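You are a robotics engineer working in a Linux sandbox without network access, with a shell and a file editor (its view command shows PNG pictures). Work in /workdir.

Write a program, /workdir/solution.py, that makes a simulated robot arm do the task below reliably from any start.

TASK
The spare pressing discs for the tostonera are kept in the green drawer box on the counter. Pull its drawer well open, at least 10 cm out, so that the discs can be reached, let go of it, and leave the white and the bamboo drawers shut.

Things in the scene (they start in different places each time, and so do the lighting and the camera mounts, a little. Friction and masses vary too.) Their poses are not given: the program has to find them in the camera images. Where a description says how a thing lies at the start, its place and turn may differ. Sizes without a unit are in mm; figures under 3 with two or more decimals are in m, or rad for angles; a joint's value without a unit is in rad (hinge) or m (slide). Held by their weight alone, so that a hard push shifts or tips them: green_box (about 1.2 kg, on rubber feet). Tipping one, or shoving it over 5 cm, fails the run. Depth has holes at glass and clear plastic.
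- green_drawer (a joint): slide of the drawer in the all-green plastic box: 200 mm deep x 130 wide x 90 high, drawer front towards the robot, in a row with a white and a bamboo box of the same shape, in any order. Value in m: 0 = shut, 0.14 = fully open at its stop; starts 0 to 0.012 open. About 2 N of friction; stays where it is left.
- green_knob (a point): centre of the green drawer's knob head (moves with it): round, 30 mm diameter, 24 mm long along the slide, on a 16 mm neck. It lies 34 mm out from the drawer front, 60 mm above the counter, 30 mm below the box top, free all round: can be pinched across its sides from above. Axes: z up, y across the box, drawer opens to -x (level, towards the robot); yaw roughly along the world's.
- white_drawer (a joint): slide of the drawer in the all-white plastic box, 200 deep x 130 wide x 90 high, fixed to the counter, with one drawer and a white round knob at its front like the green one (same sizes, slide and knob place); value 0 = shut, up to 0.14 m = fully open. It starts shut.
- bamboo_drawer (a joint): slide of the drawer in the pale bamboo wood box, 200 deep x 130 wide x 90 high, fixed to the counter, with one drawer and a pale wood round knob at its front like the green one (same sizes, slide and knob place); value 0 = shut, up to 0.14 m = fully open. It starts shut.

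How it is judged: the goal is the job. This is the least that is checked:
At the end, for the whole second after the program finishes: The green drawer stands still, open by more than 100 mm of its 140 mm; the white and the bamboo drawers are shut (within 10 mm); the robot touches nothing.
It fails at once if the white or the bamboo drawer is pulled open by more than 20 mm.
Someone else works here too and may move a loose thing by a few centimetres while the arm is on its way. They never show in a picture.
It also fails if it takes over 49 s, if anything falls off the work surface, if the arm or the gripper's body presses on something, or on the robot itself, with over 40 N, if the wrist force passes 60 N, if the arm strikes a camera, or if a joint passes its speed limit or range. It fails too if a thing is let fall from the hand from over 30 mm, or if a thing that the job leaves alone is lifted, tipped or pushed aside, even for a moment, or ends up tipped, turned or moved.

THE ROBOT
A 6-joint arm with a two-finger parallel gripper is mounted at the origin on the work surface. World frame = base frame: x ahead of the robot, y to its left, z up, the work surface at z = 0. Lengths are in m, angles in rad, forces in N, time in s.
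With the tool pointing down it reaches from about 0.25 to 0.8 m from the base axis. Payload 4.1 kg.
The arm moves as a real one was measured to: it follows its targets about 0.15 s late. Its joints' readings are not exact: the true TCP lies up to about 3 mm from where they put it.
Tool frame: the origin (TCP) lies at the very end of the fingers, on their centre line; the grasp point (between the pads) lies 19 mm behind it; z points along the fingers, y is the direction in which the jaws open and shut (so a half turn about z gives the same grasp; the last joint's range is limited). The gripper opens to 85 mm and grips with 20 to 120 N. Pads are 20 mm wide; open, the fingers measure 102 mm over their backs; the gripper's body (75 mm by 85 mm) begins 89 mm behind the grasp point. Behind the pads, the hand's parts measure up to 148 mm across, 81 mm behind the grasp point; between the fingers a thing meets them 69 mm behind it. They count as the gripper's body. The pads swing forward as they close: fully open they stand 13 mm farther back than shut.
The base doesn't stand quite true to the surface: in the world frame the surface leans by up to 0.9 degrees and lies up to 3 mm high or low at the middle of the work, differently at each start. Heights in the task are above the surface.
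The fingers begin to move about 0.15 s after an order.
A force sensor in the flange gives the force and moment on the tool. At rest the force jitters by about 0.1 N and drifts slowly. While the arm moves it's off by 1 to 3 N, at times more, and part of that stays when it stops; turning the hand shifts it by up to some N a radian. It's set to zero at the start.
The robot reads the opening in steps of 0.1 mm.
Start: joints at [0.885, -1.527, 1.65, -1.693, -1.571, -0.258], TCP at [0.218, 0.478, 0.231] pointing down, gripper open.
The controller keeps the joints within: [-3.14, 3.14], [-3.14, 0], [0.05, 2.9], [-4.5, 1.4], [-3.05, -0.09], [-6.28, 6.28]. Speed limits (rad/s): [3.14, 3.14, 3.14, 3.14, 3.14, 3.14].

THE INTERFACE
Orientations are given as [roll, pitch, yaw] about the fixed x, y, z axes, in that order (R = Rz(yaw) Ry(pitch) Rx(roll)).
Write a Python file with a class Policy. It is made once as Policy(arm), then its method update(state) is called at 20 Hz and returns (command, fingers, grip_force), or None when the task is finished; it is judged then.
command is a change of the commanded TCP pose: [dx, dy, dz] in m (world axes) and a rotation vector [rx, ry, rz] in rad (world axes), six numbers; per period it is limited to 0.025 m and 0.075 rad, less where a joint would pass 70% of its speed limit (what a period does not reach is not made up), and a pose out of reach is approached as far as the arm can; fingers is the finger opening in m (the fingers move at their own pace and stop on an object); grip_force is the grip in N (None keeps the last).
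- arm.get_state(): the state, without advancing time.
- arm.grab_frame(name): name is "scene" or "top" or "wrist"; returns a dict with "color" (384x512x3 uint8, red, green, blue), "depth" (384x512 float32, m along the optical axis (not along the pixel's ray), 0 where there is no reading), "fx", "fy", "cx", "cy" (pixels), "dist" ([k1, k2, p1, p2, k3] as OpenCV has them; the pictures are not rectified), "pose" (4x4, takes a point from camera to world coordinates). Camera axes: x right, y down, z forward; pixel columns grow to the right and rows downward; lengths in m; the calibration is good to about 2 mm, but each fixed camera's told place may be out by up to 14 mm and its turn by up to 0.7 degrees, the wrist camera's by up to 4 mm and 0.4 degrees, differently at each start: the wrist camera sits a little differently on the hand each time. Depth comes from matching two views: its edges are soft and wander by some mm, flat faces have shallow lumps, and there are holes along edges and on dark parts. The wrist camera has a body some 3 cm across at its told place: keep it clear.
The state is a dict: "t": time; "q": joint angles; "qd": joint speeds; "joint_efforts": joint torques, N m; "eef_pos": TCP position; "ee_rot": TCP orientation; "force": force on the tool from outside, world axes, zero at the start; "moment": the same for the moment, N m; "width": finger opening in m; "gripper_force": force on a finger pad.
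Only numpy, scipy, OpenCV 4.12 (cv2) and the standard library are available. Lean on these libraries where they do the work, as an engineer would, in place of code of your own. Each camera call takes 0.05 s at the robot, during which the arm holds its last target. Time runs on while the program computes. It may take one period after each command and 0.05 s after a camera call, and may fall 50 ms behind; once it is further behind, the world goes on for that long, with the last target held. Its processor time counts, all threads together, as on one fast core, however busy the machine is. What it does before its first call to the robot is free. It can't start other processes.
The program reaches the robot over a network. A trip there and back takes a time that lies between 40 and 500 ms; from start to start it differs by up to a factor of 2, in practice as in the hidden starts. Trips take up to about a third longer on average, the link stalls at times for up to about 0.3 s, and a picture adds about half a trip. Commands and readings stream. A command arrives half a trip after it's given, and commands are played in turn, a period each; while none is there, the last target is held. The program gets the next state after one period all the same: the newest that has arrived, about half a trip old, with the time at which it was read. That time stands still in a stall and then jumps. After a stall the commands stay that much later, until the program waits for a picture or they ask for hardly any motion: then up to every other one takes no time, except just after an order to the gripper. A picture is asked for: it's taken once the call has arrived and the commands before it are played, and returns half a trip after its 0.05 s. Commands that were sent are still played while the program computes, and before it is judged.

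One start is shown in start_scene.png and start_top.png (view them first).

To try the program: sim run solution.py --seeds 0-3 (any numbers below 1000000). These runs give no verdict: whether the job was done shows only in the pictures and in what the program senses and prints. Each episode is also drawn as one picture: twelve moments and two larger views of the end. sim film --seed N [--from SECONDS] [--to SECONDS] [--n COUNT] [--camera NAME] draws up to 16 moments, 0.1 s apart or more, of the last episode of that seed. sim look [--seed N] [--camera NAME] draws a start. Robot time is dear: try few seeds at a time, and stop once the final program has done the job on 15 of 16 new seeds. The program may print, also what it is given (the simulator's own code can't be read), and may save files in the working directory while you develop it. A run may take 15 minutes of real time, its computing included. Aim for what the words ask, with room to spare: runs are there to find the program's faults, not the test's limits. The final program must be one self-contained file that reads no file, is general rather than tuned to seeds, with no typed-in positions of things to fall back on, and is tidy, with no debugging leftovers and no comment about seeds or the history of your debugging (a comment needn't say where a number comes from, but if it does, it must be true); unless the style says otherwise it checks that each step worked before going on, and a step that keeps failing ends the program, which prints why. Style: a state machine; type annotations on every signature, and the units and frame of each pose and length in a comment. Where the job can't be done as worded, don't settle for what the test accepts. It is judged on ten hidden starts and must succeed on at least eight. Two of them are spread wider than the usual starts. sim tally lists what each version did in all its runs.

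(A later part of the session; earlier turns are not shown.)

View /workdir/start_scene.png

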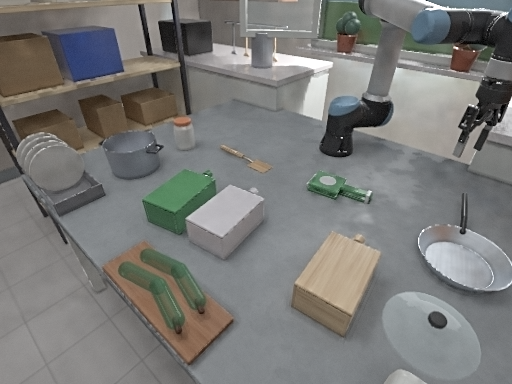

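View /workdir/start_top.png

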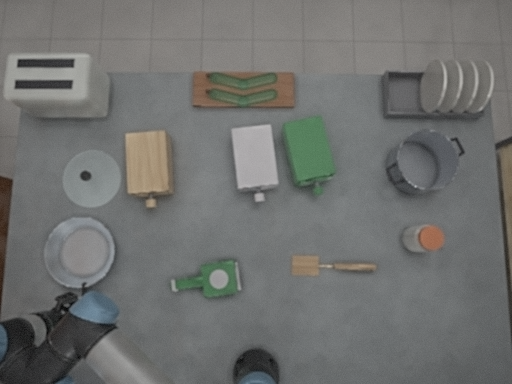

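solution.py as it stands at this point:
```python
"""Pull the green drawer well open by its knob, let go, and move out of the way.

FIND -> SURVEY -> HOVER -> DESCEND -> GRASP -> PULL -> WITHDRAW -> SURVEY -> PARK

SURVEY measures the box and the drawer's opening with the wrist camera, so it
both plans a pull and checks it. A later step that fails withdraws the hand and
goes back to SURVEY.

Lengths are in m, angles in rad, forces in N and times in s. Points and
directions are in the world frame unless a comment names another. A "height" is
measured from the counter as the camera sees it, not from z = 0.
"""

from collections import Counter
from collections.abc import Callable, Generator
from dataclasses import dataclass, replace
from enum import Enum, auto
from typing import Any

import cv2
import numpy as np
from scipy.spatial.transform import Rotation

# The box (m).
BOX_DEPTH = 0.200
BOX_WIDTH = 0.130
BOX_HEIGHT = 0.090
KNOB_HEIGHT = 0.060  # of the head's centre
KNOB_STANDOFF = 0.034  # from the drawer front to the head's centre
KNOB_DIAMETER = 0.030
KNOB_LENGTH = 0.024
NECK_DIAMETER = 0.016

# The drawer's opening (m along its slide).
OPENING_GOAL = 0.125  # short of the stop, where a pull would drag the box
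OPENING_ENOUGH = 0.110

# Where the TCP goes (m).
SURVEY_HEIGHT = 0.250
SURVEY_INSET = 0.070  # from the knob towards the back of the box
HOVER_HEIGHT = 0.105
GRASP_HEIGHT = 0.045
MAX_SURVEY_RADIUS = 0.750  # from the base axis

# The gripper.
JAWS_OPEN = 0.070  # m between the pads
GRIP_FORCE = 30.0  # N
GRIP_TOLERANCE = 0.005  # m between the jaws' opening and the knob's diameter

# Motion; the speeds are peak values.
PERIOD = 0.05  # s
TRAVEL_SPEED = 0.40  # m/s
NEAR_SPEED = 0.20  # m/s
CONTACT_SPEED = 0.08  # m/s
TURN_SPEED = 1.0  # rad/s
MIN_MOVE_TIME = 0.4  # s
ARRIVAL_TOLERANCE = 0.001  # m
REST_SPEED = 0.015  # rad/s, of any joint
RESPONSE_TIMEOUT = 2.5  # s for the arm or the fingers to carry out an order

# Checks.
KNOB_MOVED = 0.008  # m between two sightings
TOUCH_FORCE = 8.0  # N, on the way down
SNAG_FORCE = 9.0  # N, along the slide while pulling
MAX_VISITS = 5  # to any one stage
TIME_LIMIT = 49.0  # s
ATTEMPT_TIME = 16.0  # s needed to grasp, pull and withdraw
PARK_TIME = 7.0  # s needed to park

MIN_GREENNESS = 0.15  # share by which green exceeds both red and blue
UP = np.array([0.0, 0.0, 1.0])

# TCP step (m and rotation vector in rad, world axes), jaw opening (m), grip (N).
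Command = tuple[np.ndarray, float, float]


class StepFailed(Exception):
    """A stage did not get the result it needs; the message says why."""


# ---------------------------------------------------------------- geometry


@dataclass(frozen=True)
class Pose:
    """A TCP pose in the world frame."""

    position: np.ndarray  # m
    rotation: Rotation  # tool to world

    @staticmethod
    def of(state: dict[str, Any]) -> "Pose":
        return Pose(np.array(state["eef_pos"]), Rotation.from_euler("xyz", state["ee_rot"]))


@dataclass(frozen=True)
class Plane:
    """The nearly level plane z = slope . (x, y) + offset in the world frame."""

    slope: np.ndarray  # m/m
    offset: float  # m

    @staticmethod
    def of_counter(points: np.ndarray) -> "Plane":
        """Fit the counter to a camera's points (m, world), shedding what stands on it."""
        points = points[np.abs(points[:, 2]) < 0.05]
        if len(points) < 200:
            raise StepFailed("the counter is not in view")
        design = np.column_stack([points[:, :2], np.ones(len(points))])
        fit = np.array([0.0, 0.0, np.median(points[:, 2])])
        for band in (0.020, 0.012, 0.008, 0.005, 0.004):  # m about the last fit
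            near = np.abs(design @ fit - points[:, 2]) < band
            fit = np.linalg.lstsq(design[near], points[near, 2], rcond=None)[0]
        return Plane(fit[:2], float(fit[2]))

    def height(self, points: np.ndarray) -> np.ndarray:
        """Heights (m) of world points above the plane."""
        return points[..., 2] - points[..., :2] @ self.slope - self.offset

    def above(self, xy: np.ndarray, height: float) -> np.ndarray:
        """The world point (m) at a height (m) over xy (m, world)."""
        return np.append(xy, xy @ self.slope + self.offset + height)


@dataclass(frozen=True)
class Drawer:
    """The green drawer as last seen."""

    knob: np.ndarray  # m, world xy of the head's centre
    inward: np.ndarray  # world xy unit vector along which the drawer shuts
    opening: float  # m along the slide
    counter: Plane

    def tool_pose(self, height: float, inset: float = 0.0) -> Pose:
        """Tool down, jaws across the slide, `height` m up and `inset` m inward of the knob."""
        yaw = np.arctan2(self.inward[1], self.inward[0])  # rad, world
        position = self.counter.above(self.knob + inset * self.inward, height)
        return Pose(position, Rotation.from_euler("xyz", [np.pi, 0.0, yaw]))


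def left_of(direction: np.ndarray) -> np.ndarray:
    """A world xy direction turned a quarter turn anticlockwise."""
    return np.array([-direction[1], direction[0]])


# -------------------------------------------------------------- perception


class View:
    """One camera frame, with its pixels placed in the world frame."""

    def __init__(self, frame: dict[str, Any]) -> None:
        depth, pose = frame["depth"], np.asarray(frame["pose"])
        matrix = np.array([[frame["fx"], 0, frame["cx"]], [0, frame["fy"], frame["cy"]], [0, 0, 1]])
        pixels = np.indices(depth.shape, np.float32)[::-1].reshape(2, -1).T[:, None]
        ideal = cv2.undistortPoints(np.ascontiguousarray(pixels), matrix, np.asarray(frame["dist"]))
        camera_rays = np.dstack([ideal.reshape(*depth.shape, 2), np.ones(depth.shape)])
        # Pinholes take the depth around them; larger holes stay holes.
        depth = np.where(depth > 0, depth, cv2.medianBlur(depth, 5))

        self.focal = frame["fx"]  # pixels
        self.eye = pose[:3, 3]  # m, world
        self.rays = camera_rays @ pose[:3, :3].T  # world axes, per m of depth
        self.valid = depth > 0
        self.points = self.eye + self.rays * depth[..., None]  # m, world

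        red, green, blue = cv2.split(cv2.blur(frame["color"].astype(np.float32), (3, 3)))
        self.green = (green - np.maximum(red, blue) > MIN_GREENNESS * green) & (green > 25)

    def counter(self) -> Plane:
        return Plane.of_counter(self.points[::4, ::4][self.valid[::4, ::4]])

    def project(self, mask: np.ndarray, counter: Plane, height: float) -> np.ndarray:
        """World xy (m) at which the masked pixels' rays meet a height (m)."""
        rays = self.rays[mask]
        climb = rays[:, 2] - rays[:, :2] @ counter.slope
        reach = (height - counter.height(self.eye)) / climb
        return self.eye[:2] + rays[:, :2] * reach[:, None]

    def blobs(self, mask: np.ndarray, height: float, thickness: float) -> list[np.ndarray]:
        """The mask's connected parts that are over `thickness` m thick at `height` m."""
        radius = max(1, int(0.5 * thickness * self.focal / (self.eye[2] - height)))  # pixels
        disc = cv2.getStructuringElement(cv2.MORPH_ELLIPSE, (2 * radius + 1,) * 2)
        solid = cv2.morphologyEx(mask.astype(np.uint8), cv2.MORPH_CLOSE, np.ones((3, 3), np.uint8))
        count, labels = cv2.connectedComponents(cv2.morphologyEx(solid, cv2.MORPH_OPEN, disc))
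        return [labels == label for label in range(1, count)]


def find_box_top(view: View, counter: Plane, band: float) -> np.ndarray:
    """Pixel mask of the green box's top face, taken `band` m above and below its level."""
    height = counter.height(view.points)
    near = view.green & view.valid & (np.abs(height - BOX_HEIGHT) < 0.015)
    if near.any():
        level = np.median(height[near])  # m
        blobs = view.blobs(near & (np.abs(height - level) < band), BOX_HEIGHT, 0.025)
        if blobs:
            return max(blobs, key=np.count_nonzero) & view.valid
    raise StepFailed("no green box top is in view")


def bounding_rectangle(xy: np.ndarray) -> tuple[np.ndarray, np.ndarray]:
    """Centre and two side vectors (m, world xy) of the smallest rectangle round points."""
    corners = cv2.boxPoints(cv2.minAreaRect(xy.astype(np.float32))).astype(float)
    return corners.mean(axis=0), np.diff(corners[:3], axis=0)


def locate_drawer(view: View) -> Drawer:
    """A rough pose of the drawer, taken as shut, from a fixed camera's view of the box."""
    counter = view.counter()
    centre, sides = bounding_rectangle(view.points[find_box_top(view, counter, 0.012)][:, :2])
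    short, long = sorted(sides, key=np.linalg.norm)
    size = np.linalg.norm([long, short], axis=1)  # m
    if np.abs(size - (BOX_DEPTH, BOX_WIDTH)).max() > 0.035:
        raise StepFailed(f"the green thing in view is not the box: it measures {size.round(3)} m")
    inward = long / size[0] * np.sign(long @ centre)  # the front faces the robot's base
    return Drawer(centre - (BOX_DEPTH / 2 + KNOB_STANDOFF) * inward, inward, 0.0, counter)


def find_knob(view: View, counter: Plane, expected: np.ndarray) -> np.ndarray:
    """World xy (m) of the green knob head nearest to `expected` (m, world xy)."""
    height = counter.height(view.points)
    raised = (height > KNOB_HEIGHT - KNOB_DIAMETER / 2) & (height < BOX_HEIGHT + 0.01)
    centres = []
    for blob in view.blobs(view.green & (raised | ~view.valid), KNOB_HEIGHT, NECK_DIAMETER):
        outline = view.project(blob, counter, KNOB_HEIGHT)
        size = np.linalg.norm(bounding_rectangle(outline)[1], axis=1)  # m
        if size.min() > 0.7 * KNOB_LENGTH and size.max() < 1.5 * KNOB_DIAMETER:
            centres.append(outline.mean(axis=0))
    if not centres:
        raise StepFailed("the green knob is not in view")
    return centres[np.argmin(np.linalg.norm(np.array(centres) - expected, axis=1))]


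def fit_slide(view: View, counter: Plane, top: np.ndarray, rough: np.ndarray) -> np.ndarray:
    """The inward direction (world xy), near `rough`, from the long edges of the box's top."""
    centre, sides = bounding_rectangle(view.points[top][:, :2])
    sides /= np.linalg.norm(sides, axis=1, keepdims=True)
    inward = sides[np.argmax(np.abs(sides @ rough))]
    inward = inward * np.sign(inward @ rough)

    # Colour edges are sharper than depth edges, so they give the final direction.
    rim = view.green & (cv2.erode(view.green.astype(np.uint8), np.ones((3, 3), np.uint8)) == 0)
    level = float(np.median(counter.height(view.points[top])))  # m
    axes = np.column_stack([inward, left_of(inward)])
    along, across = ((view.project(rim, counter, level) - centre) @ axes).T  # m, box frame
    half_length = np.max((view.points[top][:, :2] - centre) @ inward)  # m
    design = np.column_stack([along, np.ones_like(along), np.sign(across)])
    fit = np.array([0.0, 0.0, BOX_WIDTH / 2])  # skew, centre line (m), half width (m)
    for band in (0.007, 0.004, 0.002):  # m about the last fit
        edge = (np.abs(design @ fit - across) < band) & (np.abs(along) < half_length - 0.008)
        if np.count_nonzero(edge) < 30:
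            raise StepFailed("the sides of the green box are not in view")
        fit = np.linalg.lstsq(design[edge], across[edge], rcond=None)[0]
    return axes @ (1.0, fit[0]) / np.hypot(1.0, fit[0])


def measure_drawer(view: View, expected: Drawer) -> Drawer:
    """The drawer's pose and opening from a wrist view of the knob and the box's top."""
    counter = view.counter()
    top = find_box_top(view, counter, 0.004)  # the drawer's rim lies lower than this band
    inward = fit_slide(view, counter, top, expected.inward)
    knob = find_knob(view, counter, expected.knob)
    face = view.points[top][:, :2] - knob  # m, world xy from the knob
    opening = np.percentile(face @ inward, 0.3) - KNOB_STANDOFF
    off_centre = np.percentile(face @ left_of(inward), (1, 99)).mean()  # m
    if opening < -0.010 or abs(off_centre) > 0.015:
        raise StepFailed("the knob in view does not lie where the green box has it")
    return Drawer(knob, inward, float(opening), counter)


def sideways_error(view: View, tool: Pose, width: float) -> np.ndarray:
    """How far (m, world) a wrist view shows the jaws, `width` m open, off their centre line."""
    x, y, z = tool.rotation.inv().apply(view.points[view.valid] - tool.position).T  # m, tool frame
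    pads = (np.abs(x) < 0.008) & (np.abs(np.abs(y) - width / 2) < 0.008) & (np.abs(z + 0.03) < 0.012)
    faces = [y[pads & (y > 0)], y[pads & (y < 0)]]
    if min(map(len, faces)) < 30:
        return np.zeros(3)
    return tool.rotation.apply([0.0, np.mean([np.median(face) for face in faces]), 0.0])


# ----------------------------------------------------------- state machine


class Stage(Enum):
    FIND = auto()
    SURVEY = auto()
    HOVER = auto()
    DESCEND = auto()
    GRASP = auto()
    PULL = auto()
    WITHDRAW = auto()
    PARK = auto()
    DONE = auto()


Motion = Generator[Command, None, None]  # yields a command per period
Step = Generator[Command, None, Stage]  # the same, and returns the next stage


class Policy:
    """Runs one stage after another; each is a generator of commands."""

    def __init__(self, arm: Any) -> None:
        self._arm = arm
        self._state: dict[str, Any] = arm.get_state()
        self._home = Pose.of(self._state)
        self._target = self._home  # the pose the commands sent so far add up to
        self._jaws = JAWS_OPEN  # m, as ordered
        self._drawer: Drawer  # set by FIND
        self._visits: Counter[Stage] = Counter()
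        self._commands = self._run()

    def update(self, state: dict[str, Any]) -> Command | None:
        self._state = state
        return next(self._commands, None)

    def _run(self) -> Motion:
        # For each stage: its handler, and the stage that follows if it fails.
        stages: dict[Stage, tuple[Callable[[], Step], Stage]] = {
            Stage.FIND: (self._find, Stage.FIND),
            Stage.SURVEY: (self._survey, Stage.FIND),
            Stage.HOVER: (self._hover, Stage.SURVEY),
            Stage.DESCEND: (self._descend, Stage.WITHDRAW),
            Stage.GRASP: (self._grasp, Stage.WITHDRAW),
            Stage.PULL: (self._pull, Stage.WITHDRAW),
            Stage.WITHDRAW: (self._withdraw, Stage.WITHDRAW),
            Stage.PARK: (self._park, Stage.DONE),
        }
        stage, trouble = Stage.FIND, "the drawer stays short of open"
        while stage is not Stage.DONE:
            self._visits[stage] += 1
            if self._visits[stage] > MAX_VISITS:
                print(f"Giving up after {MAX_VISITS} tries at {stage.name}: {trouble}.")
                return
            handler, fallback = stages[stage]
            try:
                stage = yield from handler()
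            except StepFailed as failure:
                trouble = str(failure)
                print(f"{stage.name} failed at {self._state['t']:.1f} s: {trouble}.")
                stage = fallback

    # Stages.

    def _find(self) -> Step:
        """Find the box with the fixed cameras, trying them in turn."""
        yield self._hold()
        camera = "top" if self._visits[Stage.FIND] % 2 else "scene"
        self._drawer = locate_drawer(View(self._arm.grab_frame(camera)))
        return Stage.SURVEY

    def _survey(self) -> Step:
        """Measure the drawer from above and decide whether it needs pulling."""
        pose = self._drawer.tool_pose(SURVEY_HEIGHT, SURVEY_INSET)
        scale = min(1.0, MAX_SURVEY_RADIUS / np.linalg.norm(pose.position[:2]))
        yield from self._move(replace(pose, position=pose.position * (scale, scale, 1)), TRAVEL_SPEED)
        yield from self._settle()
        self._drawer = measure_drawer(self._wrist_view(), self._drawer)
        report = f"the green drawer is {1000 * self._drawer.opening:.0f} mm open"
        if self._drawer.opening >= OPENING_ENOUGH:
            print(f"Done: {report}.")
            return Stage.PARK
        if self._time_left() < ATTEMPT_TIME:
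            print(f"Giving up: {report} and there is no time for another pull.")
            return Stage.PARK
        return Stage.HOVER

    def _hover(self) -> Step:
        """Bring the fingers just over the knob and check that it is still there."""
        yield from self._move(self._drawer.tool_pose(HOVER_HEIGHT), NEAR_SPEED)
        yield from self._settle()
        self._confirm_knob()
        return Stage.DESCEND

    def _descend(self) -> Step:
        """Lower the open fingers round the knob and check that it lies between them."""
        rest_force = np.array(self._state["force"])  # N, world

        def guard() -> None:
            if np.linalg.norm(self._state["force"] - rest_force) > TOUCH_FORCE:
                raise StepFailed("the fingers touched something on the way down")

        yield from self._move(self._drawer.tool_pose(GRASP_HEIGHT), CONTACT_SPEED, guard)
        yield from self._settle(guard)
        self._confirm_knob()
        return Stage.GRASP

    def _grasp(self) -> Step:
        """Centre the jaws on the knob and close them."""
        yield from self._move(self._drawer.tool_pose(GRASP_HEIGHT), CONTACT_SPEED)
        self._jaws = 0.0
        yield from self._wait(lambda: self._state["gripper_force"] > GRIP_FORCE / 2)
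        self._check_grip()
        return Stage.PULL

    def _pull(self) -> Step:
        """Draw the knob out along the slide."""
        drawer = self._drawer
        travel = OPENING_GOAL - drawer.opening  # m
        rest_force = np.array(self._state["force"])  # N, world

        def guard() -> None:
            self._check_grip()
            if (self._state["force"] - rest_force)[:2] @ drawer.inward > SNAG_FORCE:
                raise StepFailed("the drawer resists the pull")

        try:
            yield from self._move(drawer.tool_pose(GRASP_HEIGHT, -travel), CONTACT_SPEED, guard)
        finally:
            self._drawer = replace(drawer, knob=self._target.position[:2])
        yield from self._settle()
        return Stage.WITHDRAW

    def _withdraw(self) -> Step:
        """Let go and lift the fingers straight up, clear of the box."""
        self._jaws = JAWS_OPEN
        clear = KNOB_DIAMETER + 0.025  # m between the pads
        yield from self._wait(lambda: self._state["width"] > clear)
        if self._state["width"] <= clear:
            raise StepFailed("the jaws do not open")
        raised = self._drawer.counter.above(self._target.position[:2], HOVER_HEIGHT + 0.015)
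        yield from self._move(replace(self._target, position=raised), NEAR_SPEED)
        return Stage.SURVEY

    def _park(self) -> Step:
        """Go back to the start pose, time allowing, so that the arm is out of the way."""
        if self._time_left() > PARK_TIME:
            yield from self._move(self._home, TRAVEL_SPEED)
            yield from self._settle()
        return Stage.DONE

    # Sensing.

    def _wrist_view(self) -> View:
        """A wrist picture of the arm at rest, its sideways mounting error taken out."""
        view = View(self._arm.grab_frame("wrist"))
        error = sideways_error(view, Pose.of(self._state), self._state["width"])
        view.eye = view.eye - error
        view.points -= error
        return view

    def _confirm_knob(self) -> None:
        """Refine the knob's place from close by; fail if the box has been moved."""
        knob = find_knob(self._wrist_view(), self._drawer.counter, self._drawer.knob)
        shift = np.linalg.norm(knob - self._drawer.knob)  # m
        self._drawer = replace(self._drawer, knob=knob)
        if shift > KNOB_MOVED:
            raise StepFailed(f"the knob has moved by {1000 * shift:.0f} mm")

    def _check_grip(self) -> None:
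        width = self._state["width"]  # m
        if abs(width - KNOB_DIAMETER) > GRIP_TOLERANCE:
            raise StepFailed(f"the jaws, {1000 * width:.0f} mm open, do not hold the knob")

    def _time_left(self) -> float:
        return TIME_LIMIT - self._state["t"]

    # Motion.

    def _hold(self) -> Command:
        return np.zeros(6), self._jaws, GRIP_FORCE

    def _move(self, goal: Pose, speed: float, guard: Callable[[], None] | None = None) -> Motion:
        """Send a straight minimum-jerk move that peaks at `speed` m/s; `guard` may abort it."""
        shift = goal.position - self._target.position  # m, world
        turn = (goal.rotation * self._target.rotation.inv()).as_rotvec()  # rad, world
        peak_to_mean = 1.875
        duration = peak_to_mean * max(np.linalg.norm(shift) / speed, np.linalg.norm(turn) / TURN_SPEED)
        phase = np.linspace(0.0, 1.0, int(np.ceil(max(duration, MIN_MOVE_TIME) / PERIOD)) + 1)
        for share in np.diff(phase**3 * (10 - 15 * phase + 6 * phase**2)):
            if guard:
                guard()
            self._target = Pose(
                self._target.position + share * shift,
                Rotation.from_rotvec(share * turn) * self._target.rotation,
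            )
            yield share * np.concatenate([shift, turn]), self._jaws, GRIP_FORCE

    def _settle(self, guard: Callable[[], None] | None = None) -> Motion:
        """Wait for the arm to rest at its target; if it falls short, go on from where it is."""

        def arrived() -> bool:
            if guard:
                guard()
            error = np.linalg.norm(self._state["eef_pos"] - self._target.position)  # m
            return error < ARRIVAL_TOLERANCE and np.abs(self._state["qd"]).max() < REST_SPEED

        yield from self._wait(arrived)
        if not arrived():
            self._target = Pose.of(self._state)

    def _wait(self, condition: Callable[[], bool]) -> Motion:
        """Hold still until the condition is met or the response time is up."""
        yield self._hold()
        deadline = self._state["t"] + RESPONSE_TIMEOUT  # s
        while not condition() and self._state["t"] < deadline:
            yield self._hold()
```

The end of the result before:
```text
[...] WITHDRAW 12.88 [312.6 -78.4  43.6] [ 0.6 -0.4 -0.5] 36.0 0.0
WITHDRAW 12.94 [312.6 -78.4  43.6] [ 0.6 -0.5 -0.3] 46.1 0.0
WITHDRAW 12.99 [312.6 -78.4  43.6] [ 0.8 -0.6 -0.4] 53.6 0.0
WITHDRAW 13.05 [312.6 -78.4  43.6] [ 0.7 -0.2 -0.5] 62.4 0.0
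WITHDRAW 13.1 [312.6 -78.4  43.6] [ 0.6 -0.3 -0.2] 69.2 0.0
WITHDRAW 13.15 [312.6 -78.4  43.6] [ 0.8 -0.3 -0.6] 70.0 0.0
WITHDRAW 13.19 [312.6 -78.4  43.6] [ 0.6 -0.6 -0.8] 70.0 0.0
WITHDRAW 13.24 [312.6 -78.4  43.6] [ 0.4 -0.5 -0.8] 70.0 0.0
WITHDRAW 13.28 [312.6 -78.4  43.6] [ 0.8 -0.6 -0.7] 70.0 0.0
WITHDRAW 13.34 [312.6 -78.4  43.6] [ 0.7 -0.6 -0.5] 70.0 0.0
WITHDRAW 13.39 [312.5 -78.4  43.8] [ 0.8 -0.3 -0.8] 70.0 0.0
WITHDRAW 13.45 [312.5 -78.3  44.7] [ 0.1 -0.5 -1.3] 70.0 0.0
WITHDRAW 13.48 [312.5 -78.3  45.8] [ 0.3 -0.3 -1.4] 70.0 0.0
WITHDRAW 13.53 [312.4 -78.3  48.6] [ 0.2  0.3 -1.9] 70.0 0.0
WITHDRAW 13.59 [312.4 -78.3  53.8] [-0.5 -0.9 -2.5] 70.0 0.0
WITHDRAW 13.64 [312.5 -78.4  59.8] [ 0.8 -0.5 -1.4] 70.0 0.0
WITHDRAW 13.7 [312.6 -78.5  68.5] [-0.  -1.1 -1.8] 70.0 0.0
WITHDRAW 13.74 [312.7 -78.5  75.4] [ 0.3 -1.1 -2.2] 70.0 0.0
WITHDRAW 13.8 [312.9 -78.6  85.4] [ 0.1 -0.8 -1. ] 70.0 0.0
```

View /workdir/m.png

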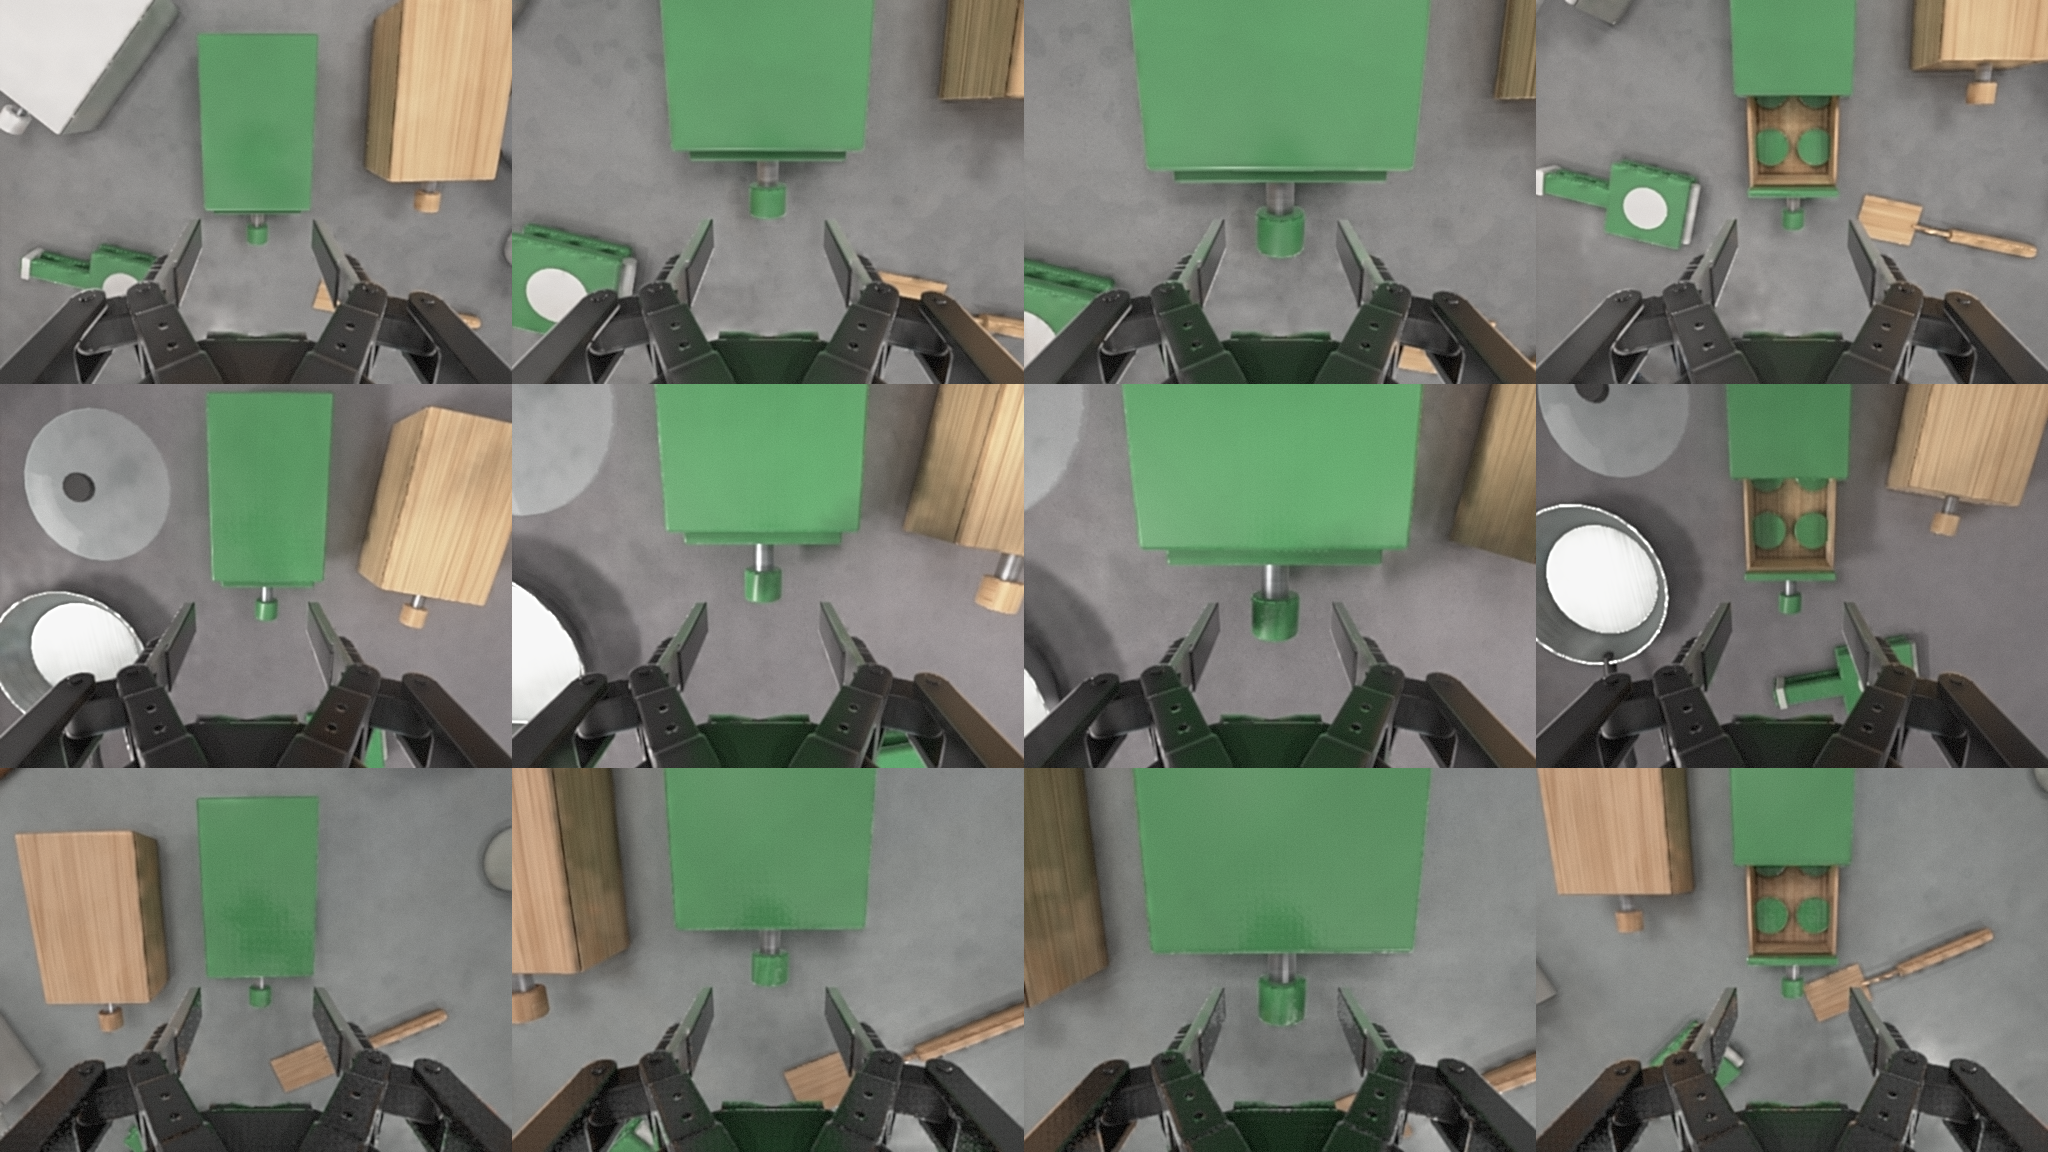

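```bash
cd /workdir; cat > off2.py <<'E'
import pickle,glob,numpy as np,solution as S,cv2
for p in sorted(glob.glob('data/r*')):
    fr,log=pickle.load(open(p,'rb')); e=S.locate_drawer(S.View(fr[0]))
    for f in (fr[1],fr[-1]):
        v=S.View(f); d=S.measure_drawer(v,e); c=d.counter; top=S.find_box_top(v,c,.004); lv=np.median(c.height(v.points[top]))
        A=np.c_[d.inward,S.left_of(d.inward)]
        g=(v.project(v.green,c,lv)-d.knob)@A; m=(abs(g[:,1])<.05)&(g[:,0]<.27)&(g[:,0]>0)
        m2=(abs(g[:,1])<.064)&(abs(g[:,1])>.061)&(g[:,0]>0)
        k=(v.project(v.green,c,.075)-d.knob)@A; mk=(abs(k[:,1])<.005)&(abs(k[:,0])<.025)
        P=v.points[v.valid]; h=c.height(P); q=(P[:,:2]-d.knob)@A; mm=(h>.071)&(abs(q[:,0])<.025)&(abs(q[:,1])<.01)
        print('open %.1f level %.1f back %.1f colourfront %.1f knobtip %.1f depthknob %.1f %.1f'%tuple(1e3*np.array([d.opening,lv,g[m,0].max(),g[m2,0].min(),k[mk,0].min(),q[mm,0].min(),q[mm,0].max()])), 'tostonera h',np.percentile(c.height(v.points[v.green&v.valid&(c.height(v.points)<.05)]),[50,90]).round(3))
E
python3 off2.py; for s in $(seq 10 33); do sim look --seed $s --camera top; done | awk '{print $2}' > l.txt; python3 -c "
import cv2,numpy as np
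ims=[cv2.imread(l.strip())[90:340,90:430] for l in open('l.txt')]
cv2.imwrite('m.png',np.vstack([np.hstack(ims[i:i+6]) for i in range(0,24,6)]))"
```

View /workdir/m.png

```text
open 13.0 level 90.2 back 244.8 colourfront 47.5 knobtip -6.1 depthknob -9.4 17.0 tostonera h [0.033 0.035]
open 124.6 level 90.3 back 250.2 colourfront 156.5 knobtip -6.6 depthknob -7.8 15.4 tostonera h [0.033 0.035]
open 15.3 level 90.6 back 248.0 colourfront 49.4 knobtip -6.9 depthknob -6.9 17.0 tostonera h [0.033 0.037]
open 125.4 level 90.4 back 250.7 colourfront 156.1 knobtip -7.8 depthknob -12.3 20.8 tostonera h [0.03  0.034]
open 7.4 level 90.2 back 237.8 colourfront 41.1 knobtip -7.1 depthknob -13.1 16.9 tostonera h [0.033 0.044]
open 122.4 level 90.2 back 250.6 colourfront 154.2 knobtip -8.0 depthknob -7.6 15.4 tostonera h [0.03  0.034]
```

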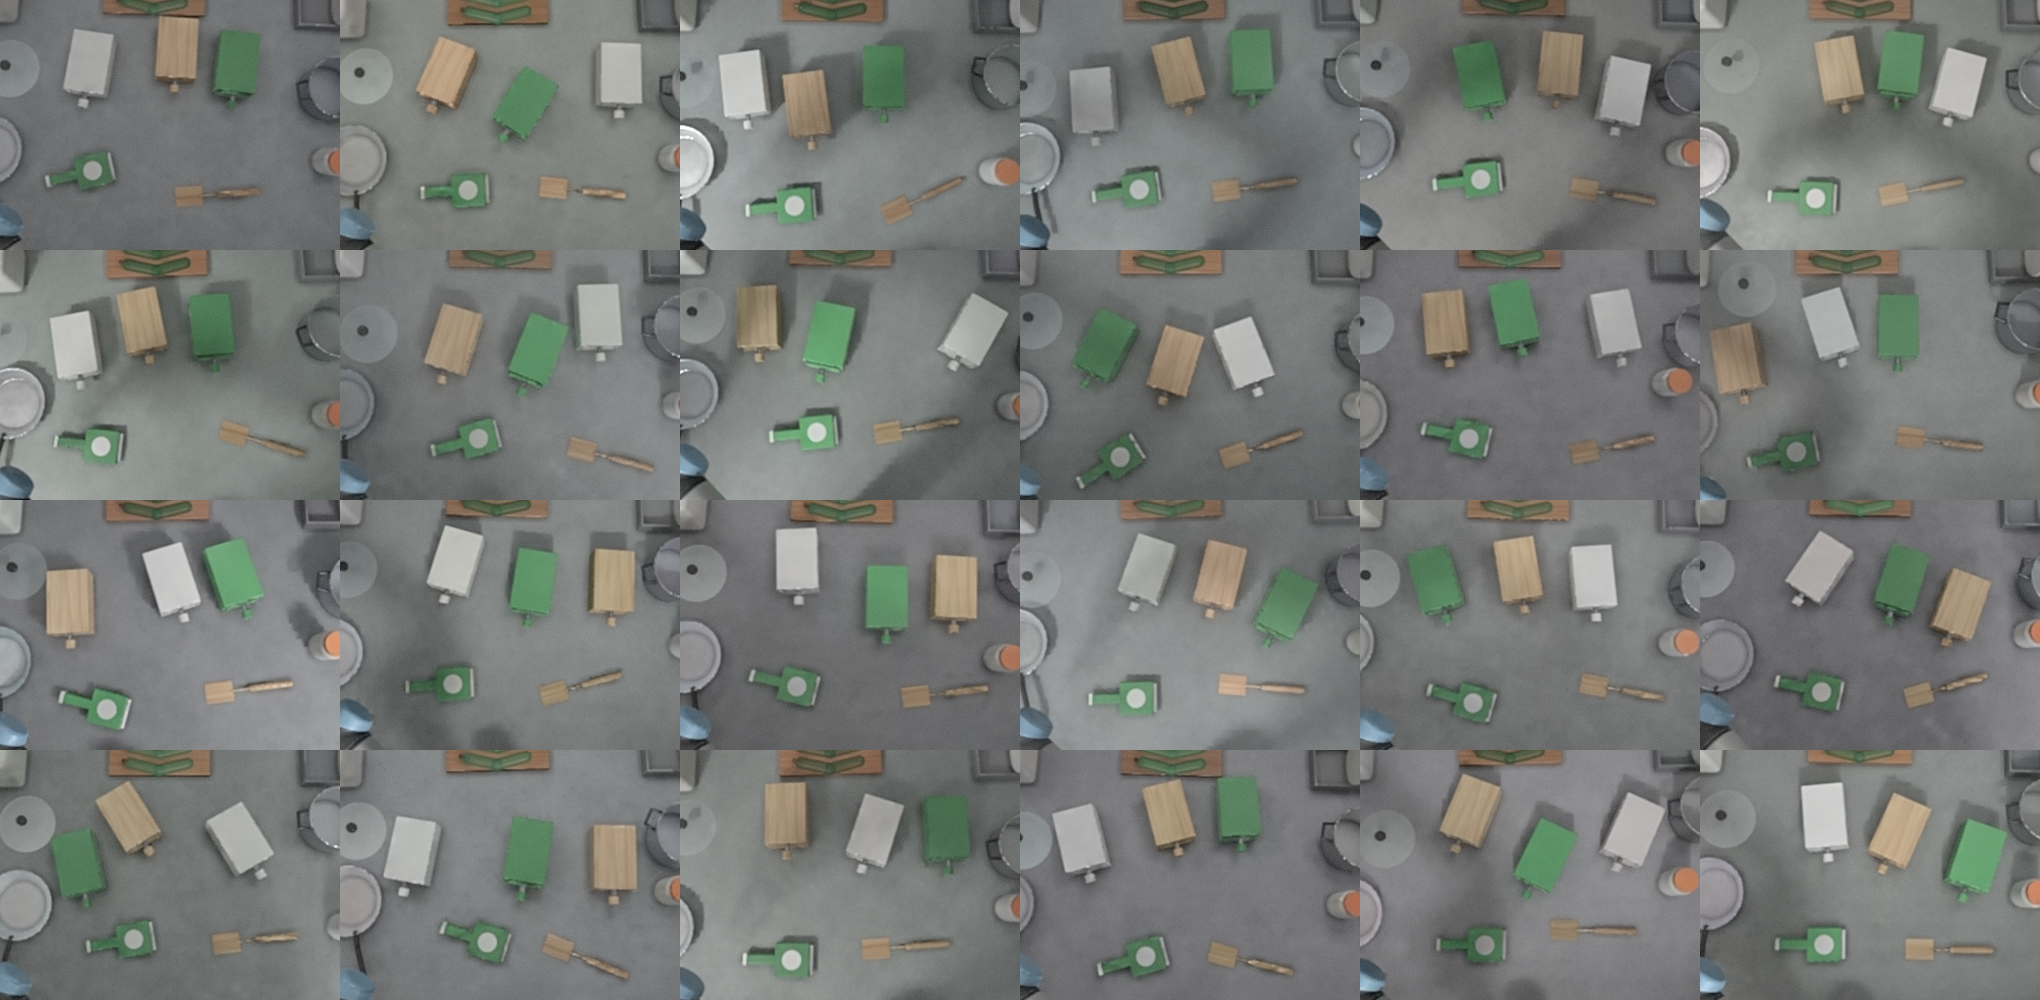

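```bash
cd /workdir; python3 - <<'E'
s=open('solution.py').read()
def rep(a,b):
    global s
    assert s.count(a)==1,a
    s=s.replace(a,b)
a=s.index("def find_knob"); b=s.index("def fit_slide")
s=s[:a]+'''def find_knob(view: View, expected: Drawer) -> np.ndarray:
    """World xy (m) of the green knob head nearest to the expected one, seen from over the box."""
    counter, inward = expected.counter, expected.inward
    height = counter.height(view.points)
    raised = (height > KNOB_HEIGHT - KNOB_DIAMETER / 2) & (height < BOX_HEIGHT + 0.01)
    centres = []
    for blob in view.blobs(view.green & (raised | ~view.valid), KNOB_HEIGHT, NECK_DIAMETER + 0.003):
        outline = view.project(blob, counter, KNOB_HEIGHT)
        size = np.linalg.norm(bounding_rectangle(outline)[1], axis=1)  # m
        if size.min() > 0.7 * KNOB_LENGTH and size.max() < 1.5 * KNOB_DIAMETER:
            # The neck hides part of the head's inner end, so measure from the top of its outer end.
            middle = outline.mean(axis=0)
            crest = view.project(blob, counter, KNOB_HEIGHT + KNOB_DIAMETER / 2) - middle
            centres.append(middle + (np.min(crest @ inward) + KNOB_LENGTH / 2) * inward)
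    if not centres:
        raise StepFailed("the green knob is not in view")
    return centres[np.argmin(np.linalg.norm(np.array(centres) - expected.knob, axis=1))]


'''+s[b:]
rep("find_knob(view, counter, expected.knob)","find_knob(view, replace(expected, inward=inward, counter=counter))")
rep("find_knob(self._wrist_view(), self._drawer.counter, self._drawer.knob)","find_knob(self._wrist_view(), self._drawer)")
a=s.index("    def blobs"); b=s.index("def find_box_top")
s=s[:a]+'''    def blobs(self, mask: np.ndarray, height: float, thickness: float) -> list[np.ndarray]:
        """The mask's parts that are over `thickness` m thick at `height` m, glints bridged."""
        span = thickness * self.focal / (self.eye[2] - height)  # pixels
        solid = cv2.morphologyEx(mask.astype(np.uint8), cv2.MORPH_CLOSE, disc(span / 3))
        count, labels = cv2.connectedComponents(cv2.morphologyEx(solid, cv2.MORPH_OPEN, disc(span)))
        return [labels == label for label in range(1, count)]


def disc(diameter: float) -> np.ndarray:
    """A round morphology kernel about `diameter` pixels across."""
    size = 2 * max(1, int(diameter / 2)) + 1
    return cv2.getStructuringElement(cv2.MORPH_ELLIPSE, (size, size))


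'''+s[b:]
rep('''        level = np.median(height[near])  # m
        blobs = view.blobs(near & (np.abs(height - level) < band), BOX_HEIGHT, 0.025)
        if blobs:
            return max(blobs, key=np.count_nonzero) & view.valid
''','''        level = view.valid & (np.abs(height - np.median(height[near])) < band)
        blobs = view.blobs(view.green & level, BOX_HEIGHT, 0.025)
        if blobs:
            return max(blobs, key=np.count_nonzero) & level
''')
rep("GRASP_HEIGHT = 0.045","GRASP_HEIGHT = 0.048")
rep("GRIP_TOLERANCE = 0.005","GRIP_TOLERANCE = 0.007")
rep("SNAG_FORCE = 9.0","SNAG_FORCE = 10.0")
rep("ATTEMPT_TIME = 16.0  # s needed to grasp, pull and withdraw","ATTEMPT_TIME = 15.0  # s needed to grasp, pull, withdraw and look")
rep("JAWS_OPEN = 0.070  # m between the pads\n","JAWS_OPEN = 0.070  # m between the pads\nJAWS_RELEASE = 0.050  # m between the pads; narrow, to keep clear of things beside the knob\n")
rep('''        self._jaws = JAWS_OPEN
        clear = KNOB_DIAMETER + 0.025  # m between the pads
''','''        self._jaws = max(self._jaws, JAWS_RELEASE)
        clear = JAWS_RELEASE - 0.004  # m between the pads
''')
rep('''NEAR_SPEED)
        return Stage.SURVEY
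''','''NEAR_SPEED)
        self._jaws = JAWS_OPEN
        return Stage.SURVEY
''')
rep('''print(f"Giving up after {MAX_VISITS} tries at {stage.name}: {trouble}.")''','''print(f"Giving up after {MAX_VISITS} tries at {stage.name}; last trouble: {trouble}.")''')
open('solution.py','w').write(s)
E
python3 off2.py; cat > off3.py <<'E'
import pickle,glob,numpy as np,solution as S,cv2
for p in sorted(glob.glob('data/r*')):
    fr,log=pickle.load(open(p,'rb'))
    for name,fn in dict(plain=lambda c:c,dark=lambda c:c*.4,bright=lambda c:c*1.6,haze=lambda c:c*.7+50,warm=lambda c:c*[1.12,1,.85],tint=lambda c:c*[.95,1.04,.95]).items():
        V=[S.View(dict(f,color=np.clip(fn(f['color'].astype(float)),0,255).astype(np.uint8))) for f in fr]
        try:
            e=S.locate_drawer(V[0]); d=S.measure_drawer(V[1],e)
            print(name,(d.knob*1e3).round(1),round(np.degrees(np.arctan2(*d.inward[::-1])),2),round(d.opening*1e3,1),[(1e3*(S.find_knob(v,d)-d.knob)).round(1).tolist() for v in V[2:4]],round(S.measure_drawer(V[-1],d).opening*1e3,1))
        except S.StepFailed as x: print(name,'FAIL',x)
E
python3 off3.py
```

```text
open 7.2 level 90.2 back 238.9 colourfront 41.6 knobtip -12.0 depthknob -15.3 11.2 tostonera h [0.033 0.035]
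open 119.3 level 90.3 back 244.9 colourfront 151.1 knobtip -12.0 depthknob -13.2 10.0 tostonera h [0.033 0.035]
open 10.2 level 90.6 back 242.9 colourfront 43.5 knobtip -12.0 depthknob -12.1 11.8 tostonera h [0.033 0.037]
open 119.8 level 90.4 back 245.2 colourfront 150.6 knobtip -13.3 depthknob -17.9 15.3 tostonera h [0.03  0.034]
open 2.5 level 90.2 back 232.8 colourfront 36.2 knobtip -12.0 depthknob -18.0 12.0 tostonera h [0.033 0.044]
open 118.3 level 90.2 back 246.6 colourfront 150.2 knobtip -12.0 depthknob -11.6 11.4 tostonera h [0.03  0.034]
plain [429.9 -72. ] 3.99 7.2 [[-0.9, 1.1], [-0.7, 1.5]] 119.3
dark [429.9 -72. ] 4.0 7.2 [[-0.8, 1.0], [-0.7, 1.5]] 119.3
bright [429.9 -72. ] 3.99 7.2 [[-0.9, 1.1], [-0.7, 1.5]] 119.2
haze [431.3 -71.9] 3.99 5.8 [[-1.5, 1.1], [-0.9, 1.3]] 117.9
warm [431.3 -72.3] 4.03 5.8 [[-1.5, 1.5], [-0.9, 1.6]] 117.9
tint [428.5 -72.3] 4.07 8.6 [[0.6, 1.1], [0.7, 1.7]] 120.5
plain [542.  289.4] 0.54 10.2 [[0.0, 0.7], [-0.2, 0.4]] 119.8
dark [542.  289.4] 0.55 10.2 [[0.0, 0.7], [-0.2, 0.4]] 119.8
bright [542.  288.7] 0.63 10.2 [[-0.0, 1.1], [-0.3, 1.0]] 119.8
haze [543.3 288.2] 0.62 8.8 [[-0.6, 2.3], [-1.0, 1.9]] 118.5
warm [543.3 288.7] 0.64 8.8 [[-0.6, 1.1], [-1.0, 0.8]] 118.4
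tint [541.9 289.3] 0.5 10.2 [[-0.8, 0.8], [-0.2, 0.2]] 119.8
plain [ 475.4 -184.4] -31.76 2.5 [[0.7, -0.8], [0.5, -0.5]] 118.3
dark [ 475.4 -184.4] -31.75 2.5 [[0.7, -0.8], [0.5, -0.5]] 118.3
bright [ 475.4 -184.4] -31.77 2.5 [[0.7, -0.8], [0.5, -0.5]] 118.4
haze [ 478.1 -185.3] -31.71 0.2 [[-1.3, -0.3], [-0.5, -0.5]] 115.6
warm [ 477.8 -185.7] -31.68 0.0 [[-1.7, 0.5], [-0.6, 0.4]] 117.0
tint [ 475.2 -184.6] -31.72 2.5 [[0.9, -0.5], [0.6, -0.5]] 118.3
```

```bash
cd /workdir; cat solution.py wrap.txt > fa.py; cp fa.py fb.py; cat >> fa.py <<'E'
_md=measure_drawer; _n=[0]
def measure_drawer(v,e):
    _n[0]+=1
    if _n[0]==1: raise StepFailed('injected')
    d=_md(v,e)
    return replace(d,knob=d.knob+np.array([.02,-.035])) if _n[0]==2 else d
E
cat >> fb.py <<'E'
_md=measure_drawer; _n=[0]
def measure_drawer(v,e):
    _n[0]+=1
    if _n[0]==3: raise StepFailed('injected')
    return _md(v,e)
_cg=_P._check_grip
def _c(s):
    if s._visits[Stage.PULL]==1 and s._visits[Stage.GRASP]==1 and np.linalg.norm(s._target.position[:2]-s._drawer.knob)>.06: raise StepFailed('injected slip')
    _cg(s)
_P._check_grip=_c
E
sim run fa.py --seeds 19; sim run fb.py --seeds 18
```

```text
seed 19: ran (8.03 s)
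  peaks (forces smoothed over 0.04 s; joint_speed as a share of its limit): {'wrist_N': 1.64, 'joint_speed': 0.19}
  printed:
      0.0 end FIND     knob [516.  332.9] yaw -26.90 open 0.0 w 85.4 dF [0. 0. 0.] [0. 0. 0.]
    SURVEY failed at 4.0 s: injected.
      4.0 end SURVEY   knob [516.  332.9] yaw -26.90 open 0.0 w 70.0 dF [-0.9 -1.4 -1.3] [3.  1.2 1.1]
    FIND failed at 4.6 s: the green thing in view is not the box: it measures [0.144 0.139] m.
      4.6 end FIND     knob [516.  332.9] yaw -26.90 open 0.0 w 70.0 dF [0. 0. 0.] [0. 0. 0.]
    FIND failed at 5.1 s: the green thing in view is not the box: it measures [0.084 0.058] m.
      5.1 end FIND     knob [516.  332.9] yaw -26.90 open 0.0 w 70.0 dF [0. 0. 0.] [0. 0. 0.]
    FIND failed at 5.6 s: the green thing in view is not the box: it measures [0.146 0.136] m.
      5.6 end FIND     knob [516.  332.9] yaw -26.90 open 0.0 w 70.0 dF [0. 0. 0.] [0. 0. 0.]
    FIND failed at 6.2 s: the green thing in view is not the box: it measures [0.087 0.065] m.
    Giving up after 5 tries at FIND; last trouble: the green thing in view is not the box: it measures [0.087 0.065] m.
      6.2 end FIND     knob [516.  332.9] yaw -26.90 open 0.0 w 70.0 dF [0. 0. 0.] [0. 0. 0.]
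seed 19 drawn, picture: /workdir/pics/film_7_19.png
1 run
seed 18: ran (28.85 s)
  peaks (forces smoothed over 0.04 s; joint_speed as a share of its limit): {'wrist_N': 6.04, 'joint_speed': 0.33}
  printed:
      0.0 end FIND     knob [500.6 105.4] yaw -10.35 open 0.0 w 85.4 dF [0. 0. 0.] [0. 0. 0.]
      3.3 end SURVEY   knob [486.4 101.8] yaw -10.36 open 11.1 w 70.0 dF [-1.  -0.1 -0.8] [3.2 2.8 1.8]
      5.5 end HOVER    knob [486.8 102.6] yaw -10.36 open 11.1 w 70.0 dF [-0.7 -1.2 -0.8] [1.3 0.6 1.1]
      7.5 end DESCEND  knob [486.1 103.1] yaw -10.36 open 11.1 w 70.0 dF [-1.  -0.1 -0.7] [0.  1.3 0.7]
      8.8 end GRASP    knob [486.1 103.1] yaw -10.36 open 11.1 w 27.5 dF [-1.4 -1.8 -0.4] [0.6 0.2 6.1]
    PULL failed at 10.2 s: injected slip.
     10.2 end PULL     knob [426.2 114. ] yaw -10.36 open 11.1 w 27.5 dF [-0.2 -0.4 -4.4] [4.1 0.7 0.2]
     11.4 end WITHDRAW knob [426.2 114. ] yaw -10.36 open 11.1 w 50.0 dF [-3.1 -0.1 -3.1] [0.3 2.8 0.5]
     12.6 end SURVEY   knob [428.3 112.1] yaw -10.48 open 70.2 w 70.0 dF [-2.  -1.3 -2.7] [0.5 0.6 1.4]
     14.9 end HOVER    knob [428.8 113.5] yaw -10.48 open 70.2 w 70.0 dF [-0.4 -1.3  0. ] [0.9 0.6 2.3]
     17.0 end DESCEND  knob [428.1 113.5] yaw -10.48 open 70.2 w 70.0 dF [-0.2 -0.4 -0.5] [1.2 0.7 0.8]
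     18.4 end GRASP    knob [428.1 113.5] yaw -10.48 open 70.2 w 27.5 dF [-1.3 -0.2 -0.2] [0.4 0.5 6.3]
     19.9 end PULL     knob [374.2 123.4] yaw -10.48 open 70.2 w 27.5 dF [ 0.  -1.7 -6.3] [5.6 1.1 0. ]
     21.2 end WITHDRAW knob [374.2 123.4] yaw -10.48 open 70.2 w 50.0 dF [-3.5 -0.4 -3.3] [0.5 1.6 0.3]
    SURVEY failed at 22.4 s: injected.
     22.4 end SURVEY   knob [374.2 123.4] yaw -10.48 open 70.2 w 70.0 dF [-0.6 -0.3 -2.9] [1.8 1.1 1.3]
     22.7 end FIND     knob [494.7 105.2] yaw -11.46 open 0.0 w 70.0 dF [0. 0. 0.] [0. 0. 0.]
    Done: the green drawer is 125 mm open.
     24.2 end SURVEY   knob [376.1 122.6] yaw -10.39 open 124.9 w 70.0 dF [-3.5 -0.8 -0.8] [2.3 0.2 2. ]
     27.3 end PARK     knob [376.1 122.6] yaw -10.39 open 124.9 w 70.0 dF [-3.3 -2.8 -0.9] [1.5 0.7 1.4]
seed 18 drawn, picture: /workdir/pics/film_8_18.png
1 run
```

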